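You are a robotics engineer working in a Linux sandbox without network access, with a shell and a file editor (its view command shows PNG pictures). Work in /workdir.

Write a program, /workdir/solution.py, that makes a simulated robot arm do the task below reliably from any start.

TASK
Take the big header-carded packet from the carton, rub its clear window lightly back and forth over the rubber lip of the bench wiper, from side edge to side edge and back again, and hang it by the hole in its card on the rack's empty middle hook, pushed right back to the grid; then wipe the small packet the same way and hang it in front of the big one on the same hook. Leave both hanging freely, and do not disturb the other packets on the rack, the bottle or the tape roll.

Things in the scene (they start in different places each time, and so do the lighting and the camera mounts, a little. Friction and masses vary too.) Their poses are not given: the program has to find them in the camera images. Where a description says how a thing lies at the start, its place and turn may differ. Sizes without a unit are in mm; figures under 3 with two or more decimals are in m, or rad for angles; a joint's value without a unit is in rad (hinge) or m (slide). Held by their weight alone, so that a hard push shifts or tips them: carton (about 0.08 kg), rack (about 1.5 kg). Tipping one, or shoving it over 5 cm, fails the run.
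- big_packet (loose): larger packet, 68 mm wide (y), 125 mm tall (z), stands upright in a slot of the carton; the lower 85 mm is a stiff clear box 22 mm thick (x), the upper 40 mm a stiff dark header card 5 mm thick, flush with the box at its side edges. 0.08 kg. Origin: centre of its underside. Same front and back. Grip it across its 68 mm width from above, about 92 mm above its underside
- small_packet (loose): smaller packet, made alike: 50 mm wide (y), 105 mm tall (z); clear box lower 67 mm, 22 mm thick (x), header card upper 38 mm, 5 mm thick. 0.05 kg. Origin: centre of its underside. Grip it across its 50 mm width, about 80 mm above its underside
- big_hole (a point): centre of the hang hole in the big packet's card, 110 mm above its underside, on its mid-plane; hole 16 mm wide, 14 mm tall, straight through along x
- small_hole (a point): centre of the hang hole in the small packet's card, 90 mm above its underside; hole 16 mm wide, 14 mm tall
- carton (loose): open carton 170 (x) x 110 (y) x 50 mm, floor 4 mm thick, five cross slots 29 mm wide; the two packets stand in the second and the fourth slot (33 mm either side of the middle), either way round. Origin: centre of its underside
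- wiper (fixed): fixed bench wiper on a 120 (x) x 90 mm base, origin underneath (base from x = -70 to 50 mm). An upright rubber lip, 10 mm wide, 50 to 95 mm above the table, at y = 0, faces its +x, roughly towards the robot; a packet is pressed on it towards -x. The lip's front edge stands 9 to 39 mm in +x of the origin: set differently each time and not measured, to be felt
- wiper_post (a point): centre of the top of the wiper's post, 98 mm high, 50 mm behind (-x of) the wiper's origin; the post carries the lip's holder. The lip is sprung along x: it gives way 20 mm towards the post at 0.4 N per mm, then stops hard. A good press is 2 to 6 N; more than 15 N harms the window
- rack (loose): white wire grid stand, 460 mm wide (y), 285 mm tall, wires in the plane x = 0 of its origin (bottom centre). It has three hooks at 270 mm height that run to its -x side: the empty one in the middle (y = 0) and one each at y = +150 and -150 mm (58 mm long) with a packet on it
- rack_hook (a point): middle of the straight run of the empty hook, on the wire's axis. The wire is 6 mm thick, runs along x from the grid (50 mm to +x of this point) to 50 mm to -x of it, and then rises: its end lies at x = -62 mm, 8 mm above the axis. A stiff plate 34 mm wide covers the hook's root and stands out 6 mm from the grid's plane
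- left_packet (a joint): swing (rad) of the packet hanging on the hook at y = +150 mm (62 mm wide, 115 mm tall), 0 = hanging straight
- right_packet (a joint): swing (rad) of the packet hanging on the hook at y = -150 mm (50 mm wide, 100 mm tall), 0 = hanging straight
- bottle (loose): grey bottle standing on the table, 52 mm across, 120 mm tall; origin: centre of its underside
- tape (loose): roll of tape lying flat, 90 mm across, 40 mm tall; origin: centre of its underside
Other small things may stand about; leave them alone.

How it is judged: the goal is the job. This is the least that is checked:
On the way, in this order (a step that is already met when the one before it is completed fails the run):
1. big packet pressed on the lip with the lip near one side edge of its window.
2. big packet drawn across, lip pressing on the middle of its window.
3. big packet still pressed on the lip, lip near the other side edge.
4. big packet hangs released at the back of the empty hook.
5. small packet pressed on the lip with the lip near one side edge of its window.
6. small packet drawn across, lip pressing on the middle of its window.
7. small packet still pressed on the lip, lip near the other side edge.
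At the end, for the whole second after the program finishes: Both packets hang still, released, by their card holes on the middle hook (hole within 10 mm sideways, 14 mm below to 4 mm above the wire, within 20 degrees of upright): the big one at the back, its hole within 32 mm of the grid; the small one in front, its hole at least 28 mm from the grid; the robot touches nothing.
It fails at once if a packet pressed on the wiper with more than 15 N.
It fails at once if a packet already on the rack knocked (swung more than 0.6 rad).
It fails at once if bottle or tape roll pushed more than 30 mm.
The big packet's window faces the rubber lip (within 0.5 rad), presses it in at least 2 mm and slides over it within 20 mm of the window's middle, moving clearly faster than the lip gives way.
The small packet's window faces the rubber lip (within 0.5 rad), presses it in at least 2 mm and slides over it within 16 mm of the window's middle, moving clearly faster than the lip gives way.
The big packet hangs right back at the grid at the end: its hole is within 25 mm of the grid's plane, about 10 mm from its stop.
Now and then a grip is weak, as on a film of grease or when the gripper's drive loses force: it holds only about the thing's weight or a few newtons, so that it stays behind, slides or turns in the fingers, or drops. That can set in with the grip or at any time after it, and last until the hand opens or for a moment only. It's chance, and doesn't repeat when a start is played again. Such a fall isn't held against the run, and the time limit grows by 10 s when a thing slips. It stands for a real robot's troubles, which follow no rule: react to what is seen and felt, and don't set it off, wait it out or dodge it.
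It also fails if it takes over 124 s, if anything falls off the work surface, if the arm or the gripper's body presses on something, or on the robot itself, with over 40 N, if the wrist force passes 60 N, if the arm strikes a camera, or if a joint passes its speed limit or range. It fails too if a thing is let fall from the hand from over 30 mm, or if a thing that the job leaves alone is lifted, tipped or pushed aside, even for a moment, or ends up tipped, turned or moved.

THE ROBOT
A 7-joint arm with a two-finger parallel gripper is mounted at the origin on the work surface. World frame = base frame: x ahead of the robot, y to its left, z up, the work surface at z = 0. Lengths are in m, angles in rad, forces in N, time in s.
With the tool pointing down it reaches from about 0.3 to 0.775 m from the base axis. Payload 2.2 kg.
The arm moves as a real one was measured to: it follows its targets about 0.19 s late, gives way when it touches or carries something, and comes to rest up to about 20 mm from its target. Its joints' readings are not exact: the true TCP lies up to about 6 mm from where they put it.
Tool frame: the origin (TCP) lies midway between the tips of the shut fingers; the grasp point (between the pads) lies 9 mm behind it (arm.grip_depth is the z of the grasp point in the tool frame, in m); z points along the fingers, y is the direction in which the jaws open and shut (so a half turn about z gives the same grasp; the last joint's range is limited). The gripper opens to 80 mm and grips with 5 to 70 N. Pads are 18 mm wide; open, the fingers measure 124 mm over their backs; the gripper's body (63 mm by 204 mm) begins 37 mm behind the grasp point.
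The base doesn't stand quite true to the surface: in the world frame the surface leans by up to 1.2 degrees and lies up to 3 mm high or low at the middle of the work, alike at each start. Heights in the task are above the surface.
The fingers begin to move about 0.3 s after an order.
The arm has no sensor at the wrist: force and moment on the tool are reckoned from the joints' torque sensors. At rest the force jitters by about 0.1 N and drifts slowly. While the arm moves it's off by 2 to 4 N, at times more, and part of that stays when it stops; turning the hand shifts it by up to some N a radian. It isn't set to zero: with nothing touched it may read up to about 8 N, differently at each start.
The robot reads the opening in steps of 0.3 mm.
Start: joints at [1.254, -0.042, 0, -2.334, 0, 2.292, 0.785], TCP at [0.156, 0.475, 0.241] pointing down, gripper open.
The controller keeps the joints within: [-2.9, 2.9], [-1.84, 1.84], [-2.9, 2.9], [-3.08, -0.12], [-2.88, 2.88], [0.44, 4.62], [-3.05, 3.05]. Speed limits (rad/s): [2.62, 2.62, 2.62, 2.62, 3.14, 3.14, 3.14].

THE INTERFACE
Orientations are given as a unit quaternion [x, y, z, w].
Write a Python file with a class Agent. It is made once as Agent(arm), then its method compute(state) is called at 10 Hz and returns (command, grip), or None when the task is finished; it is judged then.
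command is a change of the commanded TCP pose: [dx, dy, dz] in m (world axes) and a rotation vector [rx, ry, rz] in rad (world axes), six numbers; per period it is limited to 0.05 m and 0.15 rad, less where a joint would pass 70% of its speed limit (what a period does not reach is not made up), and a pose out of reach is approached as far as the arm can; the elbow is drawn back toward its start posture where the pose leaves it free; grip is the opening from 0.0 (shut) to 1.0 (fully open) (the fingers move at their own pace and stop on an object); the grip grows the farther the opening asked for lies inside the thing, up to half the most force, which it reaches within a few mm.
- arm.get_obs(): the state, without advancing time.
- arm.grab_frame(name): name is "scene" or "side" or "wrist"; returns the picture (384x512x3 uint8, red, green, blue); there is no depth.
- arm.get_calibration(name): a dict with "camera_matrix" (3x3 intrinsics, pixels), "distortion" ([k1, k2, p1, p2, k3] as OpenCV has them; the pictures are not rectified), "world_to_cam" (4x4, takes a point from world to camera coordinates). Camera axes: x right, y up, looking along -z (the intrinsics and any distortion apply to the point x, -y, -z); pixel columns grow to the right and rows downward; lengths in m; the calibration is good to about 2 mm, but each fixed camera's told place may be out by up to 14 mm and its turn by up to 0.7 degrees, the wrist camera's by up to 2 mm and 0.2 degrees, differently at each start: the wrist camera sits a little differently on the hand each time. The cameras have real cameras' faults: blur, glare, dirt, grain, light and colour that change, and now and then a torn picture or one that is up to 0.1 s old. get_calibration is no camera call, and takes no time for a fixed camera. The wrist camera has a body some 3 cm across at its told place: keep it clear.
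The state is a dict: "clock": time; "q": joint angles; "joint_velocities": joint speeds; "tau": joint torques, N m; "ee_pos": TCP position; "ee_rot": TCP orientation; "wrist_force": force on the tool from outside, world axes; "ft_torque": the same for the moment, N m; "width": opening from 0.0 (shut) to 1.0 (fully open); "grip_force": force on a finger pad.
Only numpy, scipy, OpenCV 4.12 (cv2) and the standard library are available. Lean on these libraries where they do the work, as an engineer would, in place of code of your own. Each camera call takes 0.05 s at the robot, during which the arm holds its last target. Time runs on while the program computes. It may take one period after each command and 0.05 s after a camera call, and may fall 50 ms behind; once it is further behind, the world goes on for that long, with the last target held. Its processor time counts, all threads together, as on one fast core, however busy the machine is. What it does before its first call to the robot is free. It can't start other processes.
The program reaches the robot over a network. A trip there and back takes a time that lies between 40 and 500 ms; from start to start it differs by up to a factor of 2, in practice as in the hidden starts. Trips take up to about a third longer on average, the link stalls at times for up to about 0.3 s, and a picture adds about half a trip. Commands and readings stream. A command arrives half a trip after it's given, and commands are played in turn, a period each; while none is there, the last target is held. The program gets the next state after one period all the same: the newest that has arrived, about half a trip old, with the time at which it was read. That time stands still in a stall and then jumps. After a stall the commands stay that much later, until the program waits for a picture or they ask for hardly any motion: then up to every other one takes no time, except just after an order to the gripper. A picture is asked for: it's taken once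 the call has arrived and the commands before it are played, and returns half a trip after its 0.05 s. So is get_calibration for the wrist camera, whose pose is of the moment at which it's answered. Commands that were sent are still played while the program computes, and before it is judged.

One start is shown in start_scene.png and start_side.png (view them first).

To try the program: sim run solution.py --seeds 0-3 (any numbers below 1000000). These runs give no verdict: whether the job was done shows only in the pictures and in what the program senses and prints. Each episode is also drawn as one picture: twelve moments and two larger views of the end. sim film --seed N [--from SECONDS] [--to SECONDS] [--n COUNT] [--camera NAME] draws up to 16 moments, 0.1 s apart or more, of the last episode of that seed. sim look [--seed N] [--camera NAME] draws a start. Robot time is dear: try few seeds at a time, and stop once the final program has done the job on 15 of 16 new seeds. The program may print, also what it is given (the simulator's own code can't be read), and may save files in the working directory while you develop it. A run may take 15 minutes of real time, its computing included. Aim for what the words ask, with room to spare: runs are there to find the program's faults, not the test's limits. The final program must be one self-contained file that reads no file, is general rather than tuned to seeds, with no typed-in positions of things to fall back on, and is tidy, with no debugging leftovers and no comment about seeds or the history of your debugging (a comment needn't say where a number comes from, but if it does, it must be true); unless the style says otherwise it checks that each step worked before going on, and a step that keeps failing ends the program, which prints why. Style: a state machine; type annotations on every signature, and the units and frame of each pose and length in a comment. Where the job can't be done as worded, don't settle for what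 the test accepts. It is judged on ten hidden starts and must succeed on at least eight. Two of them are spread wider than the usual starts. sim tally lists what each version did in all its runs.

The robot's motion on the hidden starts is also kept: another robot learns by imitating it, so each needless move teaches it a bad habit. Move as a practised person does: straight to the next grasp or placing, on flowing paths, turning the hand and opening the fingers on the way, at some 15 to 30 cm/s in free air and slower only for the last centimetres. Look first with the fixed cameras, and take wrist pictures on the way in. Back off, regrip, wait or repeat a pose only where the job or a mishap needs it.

View /workdir/start_scene.png

View /workdir/start_side.png

```bash
cd /workdir; ls -la; sim --help; sim run --help; sim look --help; sim film --help; nproc; python3 -V; python3 -c "import scipy, numpy, cv2; print(scipy.__version__, numpy.__version__, cv2.__version__)"; pip list 2>/dev/null
```

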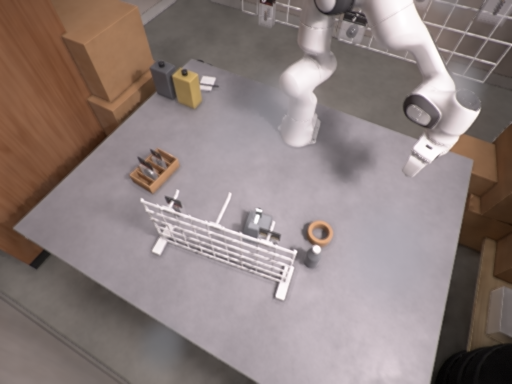

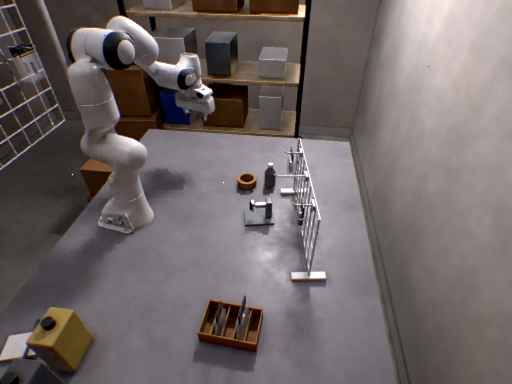

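```text
total 456
drwxr-xr-x  3 agent agent   4096 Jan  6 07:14 .
drwxr-xr-x 23 root  root    4096 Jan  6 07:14 ..
drwxr-xr-x  2 agent agent   4096 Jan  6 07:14 pics
-rw-r--r--  1 agent agent 207689 Jan  1  1970 start_scene.png
-rw-r--r--  1 agent agent 243330 Jan  1  1970 start_side.png
usage: sim [-h] {run,look,film,tally} ...

positional arguments:
  {run,look,film,tally}

options:
  -h, --help            show this help message and exit
usage: sim run [-h] [--seeds SEEDS] [--film] program

positional arguments:
  program

options:
  -h, --help     show this help message and exit
  --seeds SEEDS
  --film
usage: sim look [-h] [--seed SEED] [--camera CAMERA]

options:
  -h, --help       show this help message and exit
  --seed SEED
  --camera CAMERA
usage: sim film [-h] [--seed SEED] [--from START] [--to STOP] [--n N]
                [--camera CAMERA]

options:
  -h, --help       show this help message and exit
  --seed SEED
  --from START
  --to STOP
  --n N
  --camera CAMERA
4
Python 3.13.15
1.16.1 2.3.5 4.12.0
```

```bash
cd /workdir; for s in 0 1 2 3 4 5; do sim look --seed $s; done; sim look --seed 0 --camera wrist; ls -la pics; sim tally
```

```text
picture: /workdir/pics/look_1.png
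picture: /workdir/pics/look_2.png
picture: /workdir/pics/look_3.png
picture: /workdir/pics/look_4.png
picture: /workdir/pics/look_5.png
picture: /workdir/pics/look_6.png
picture: /workdir/pics/look_7.png
total 1756
drwxr-xr-x 2 agent agent   4096 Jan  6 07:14 .
drwxr-xr-x 3 agent agent   4096 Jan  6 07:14 ..
-rw-r--r-- 1 agent agent 364930 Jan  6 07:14 look_1.png
-rw-r--r-- 1 agent agent 213270 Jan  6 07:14 look_2.png
-rw-r--r-- 1 agent agent 200665 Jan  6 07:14 look_3.png
-rw-r--r-- 1 agent agent 197764 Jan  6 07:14 look_4.png
-rw-r--r-- 1 agent agent 200669 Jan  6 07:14 look_5.png
-rw-r--r-- 1 agent agent 383766 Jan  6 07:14 look_6.png
-rw-r--r-- 1 agent agent 214139 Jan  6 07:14 look_7.png
no runs yet
```

```bash
cd /workdir; python3 -c "
import cv2,numpy as np
ims=[cv2.imread(f'pics/look_{i}.png') for i in range(1,8)]
print([i.shape for i in ims])
ims=[cv2.resize(i,(512,384)) for i in ims]+[np.zeros((384,512,3),np.uint8)]
cv2.imwrite('m.png',np.vstack([np.hstack(ims[:4]),np.hstack(ims[4:])]))"
```

View /workdir/m.png

```text
[(384, 512, 3), (384, 512, 3), (384, 512, 3), (384, 512, 3), (384, 512, 3), (384, 512, 3), (384, 512, 3)]
```

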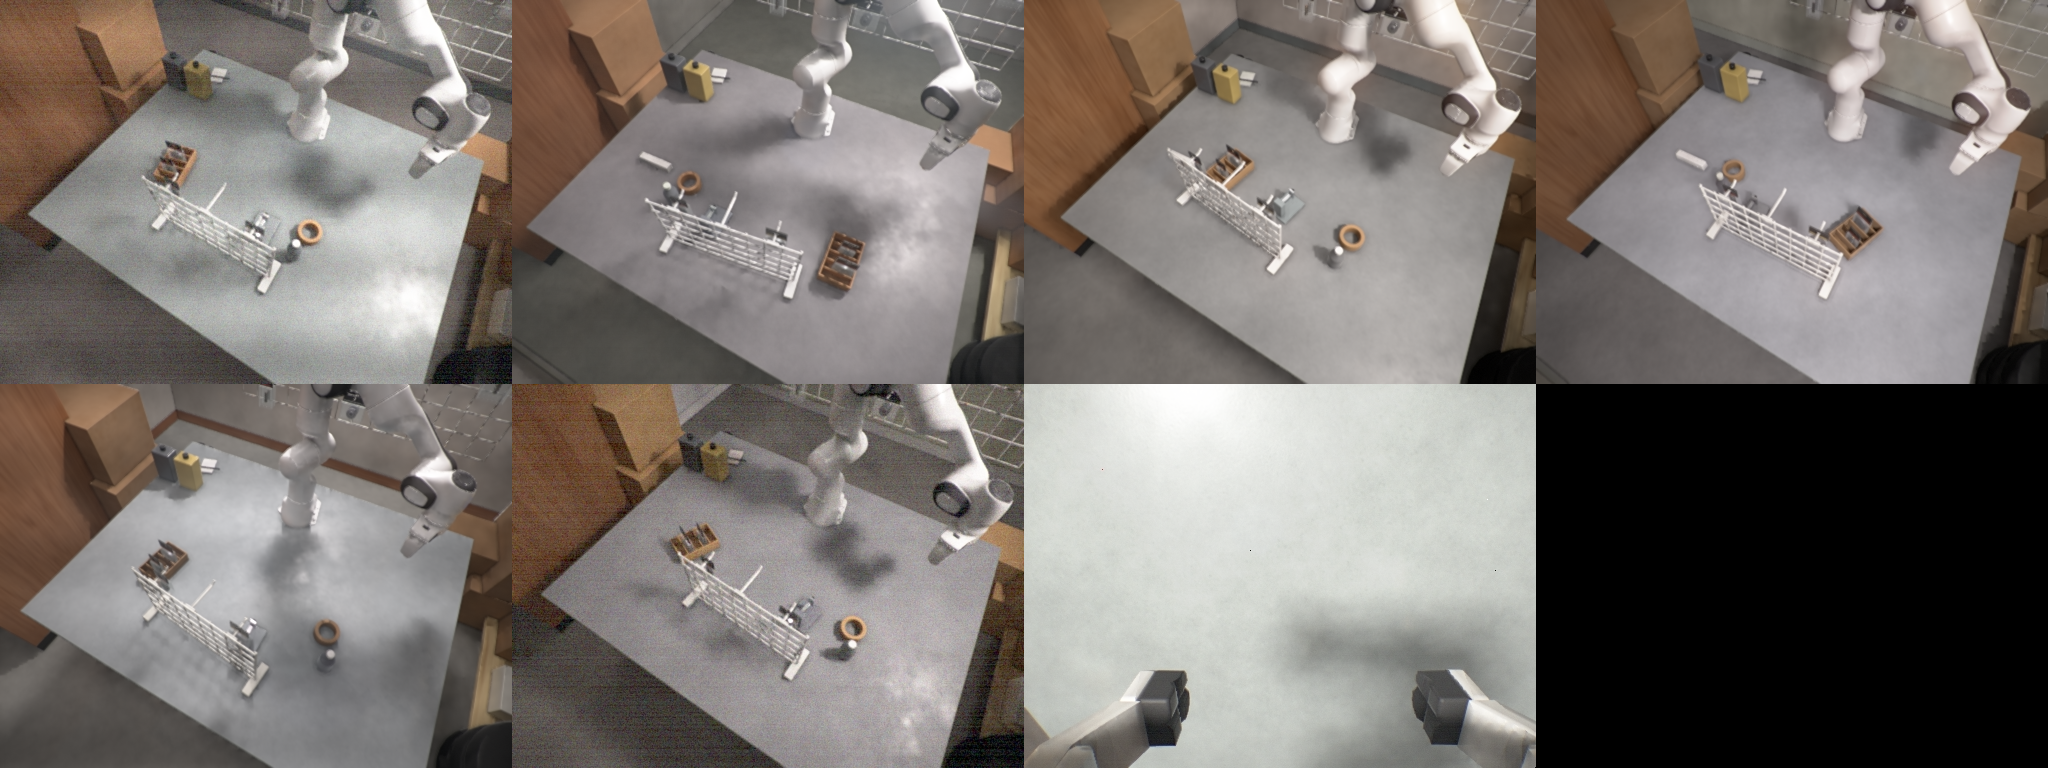

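```bash
cd /workdir; mkdir -p data; cat > probe0.py <<'E'
import numpy as np, pickle, time, os
class Agent:
    def __init__(s, arm): s.arm=arm
    def compute(s, st):
        a=s.arm; d={'st':st}
        for n in ('scene','side','wrist'):
            d[n]=[a.grab_frame(n) for _ in range(2)]; d[n+'_c']=a.get_calibration(n)
        np.set_printoptions(precision=4,suppress=True)
        k=len([f for f in os.listdir('/workdir/data') if f.startswith('p0')])
        if k==0:
            print(st, a.grip_depth, [x for x in dir(a) if x[0]!='_'])
            for n in ('scene','side','wrist'): print(n,d[n+'_c'])
        print(a.get_obs()['clock'])
        pickle.dump(d,open(f'/workdir/data/p0_{time.time():.3f}.pkl','wb'))
        return None
E
time sim run probe0.py --seeds 0-1; ls data pics
```

```bash
cd /workdir; for s in 0 1 2 3 4 5 6 7; do f=$(sim look --seed $s --camera side| cut -d' ' -f2); cp $f data/side_$s.png; done; python3 -c "
import cv2,numpy as np
ims=[cv2.imread(f'data/side_{i}.png') for i in range(8)]
cv2.imwrite('m.png',np.vstack([np.hstack(ims[:4]),np.hstack(ims[4:])]))"
```

View /workdir/m.png

```text
seed 0: ran (4.18 s)
  peaks (forces smoothed over 0.04 s; joint_speed as a share of its limit): {'wrist_N': 0.04, 'joint_speed': 0.0}
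  printed:
    {'clock': 0.0, 'q': array([ 1.2539, -0.0377,  0.0002, -2.3338,  0.    ,  2.2925,  0.7854]), 'joint_velocities': array([-0.001 , -0.0005, -0.0011, -0.0001,  0.0006,  0.001 , -0.    ]), 'tau': array([  0.3329, -28.0726,   0.3143,  20.9689,   0.6319,   2.1382,
            -0.1064]), 'ee_pos': array([0.1557, 0.475 , 0.2394]), 'ee_rot': array([ 0.8098,  0.5867, -0.0014,  0.001 ]), 'wrist_force': array([ 1.4949,  1.0298, -1.6073]), 'ft_torque': array([ 0.127 , -0.3242, -0.0902]), 'grip_force': 0.0, 'width': 1.0012173913043478} -0.0088 ['MotionError', 'get_calibration', 'get_obs', 'grab_frame', 'grip_depth']
    scene {'camera_matrix': array([[310.856,   0.   , 251.748],
           [  0.   , 310.816, 195.22 ],
           [  0.   ,   0.   ,   1.   ]]), 'distortion': array([-0.0498,  0.0519, -0.0003,  0.0008, -0.0152]), 'world_to_cam': array([[-0.5073,  0.8614,  0.0245,  0.232 ],
           [-0.7389, -0.4494,  0.5021,  0.2861],
           [ 0.4435,  0.2366,  0.8645, -1.4343],
           [ 0.    ,  0.    ,  0.    ,  1.    ]])}
    side {'camera_matrix': array([[313.576,   0.   , 259.348],
           [  0.   , 313.208, 194.332],
           [  0.   ,   0.   ,   1.   ]]), 'distortion': array([-0.0529,  0.0582,  0.0001,  0.0002, -0.0191]), 'world_to_cam': array([[ 0.9949,  0.1006, -0.0052, -0.5063],
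           [-0.0575,  0.6097,  0.7905, -0.1056],
           [ 0.0827, -0.7862,  0.6124, -1.2817],
           [ 0.    ,  0.    ,  0.    ,  1.    ]])}
    wrist {'camera_matrix': array([[315.   ,   0.   , 258.204],
           [  0.   , 314.56 , 193.02 ],
           [  0.   ,   0.   ,   1.   ]]), 'distortion': array([-0.0551,  0.0614, -0.0003,  0.0012, -0.0211]), 'world_to_cam': array([[ 0.9503, -0.3114,  0.0002,  0.0052],
           [ 0.293 ,  0.8939, -0.3394, -0.4275],
           [ 0.1055,  0.3226,  0.9406, -0.5046],
           [ 0.    ,  0.    ,  0.    ,  1.    ]])}
    2.7583
seed 1: ran (4.58 s)
  peaks (forces smoothed over 0.04 s; joint_speed as a share of its limit): {'wrist_N': 0.04, 'joint_speed': 0.0}
  printed:
    3.1333
2 run
data:
p0_1799219692.716.pkl
p0_1799219693.116.pkl

pics:
look_1.png
look_2.png
look_3.png
look_4.png
look_5.png
look_6.png
look_7.png

real	0m5.462s
user	0m0.027s
sys	0m0.005s
```

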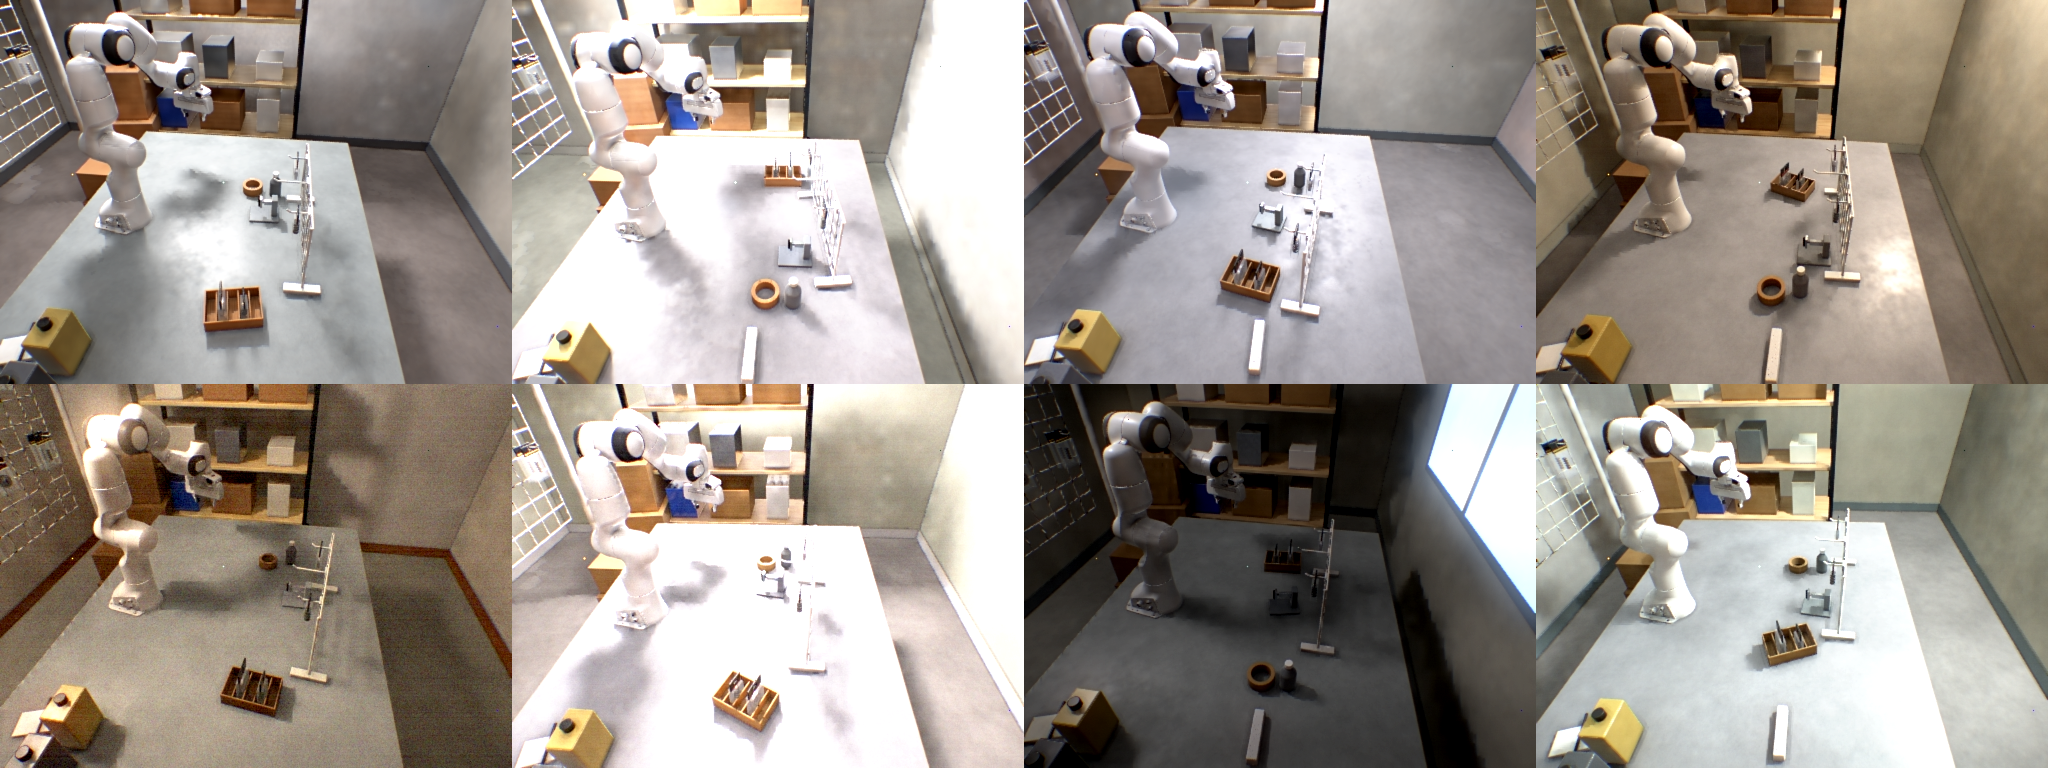

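```bash
cd /workdir; python3 -c "
import cv2,numpy as np
a=cv2.imread('start_side.png')[120:370,170:350]; b=cv2.imread('start_scene.png')[90:340,110:350]
cv2.imwrite('m.png',cv2.resize(np.hstack([a,b]),None,fx=4.5,fy=4.5,interpolation=cv2.INTER_CUBIC))"
```

View /workdir/m.png

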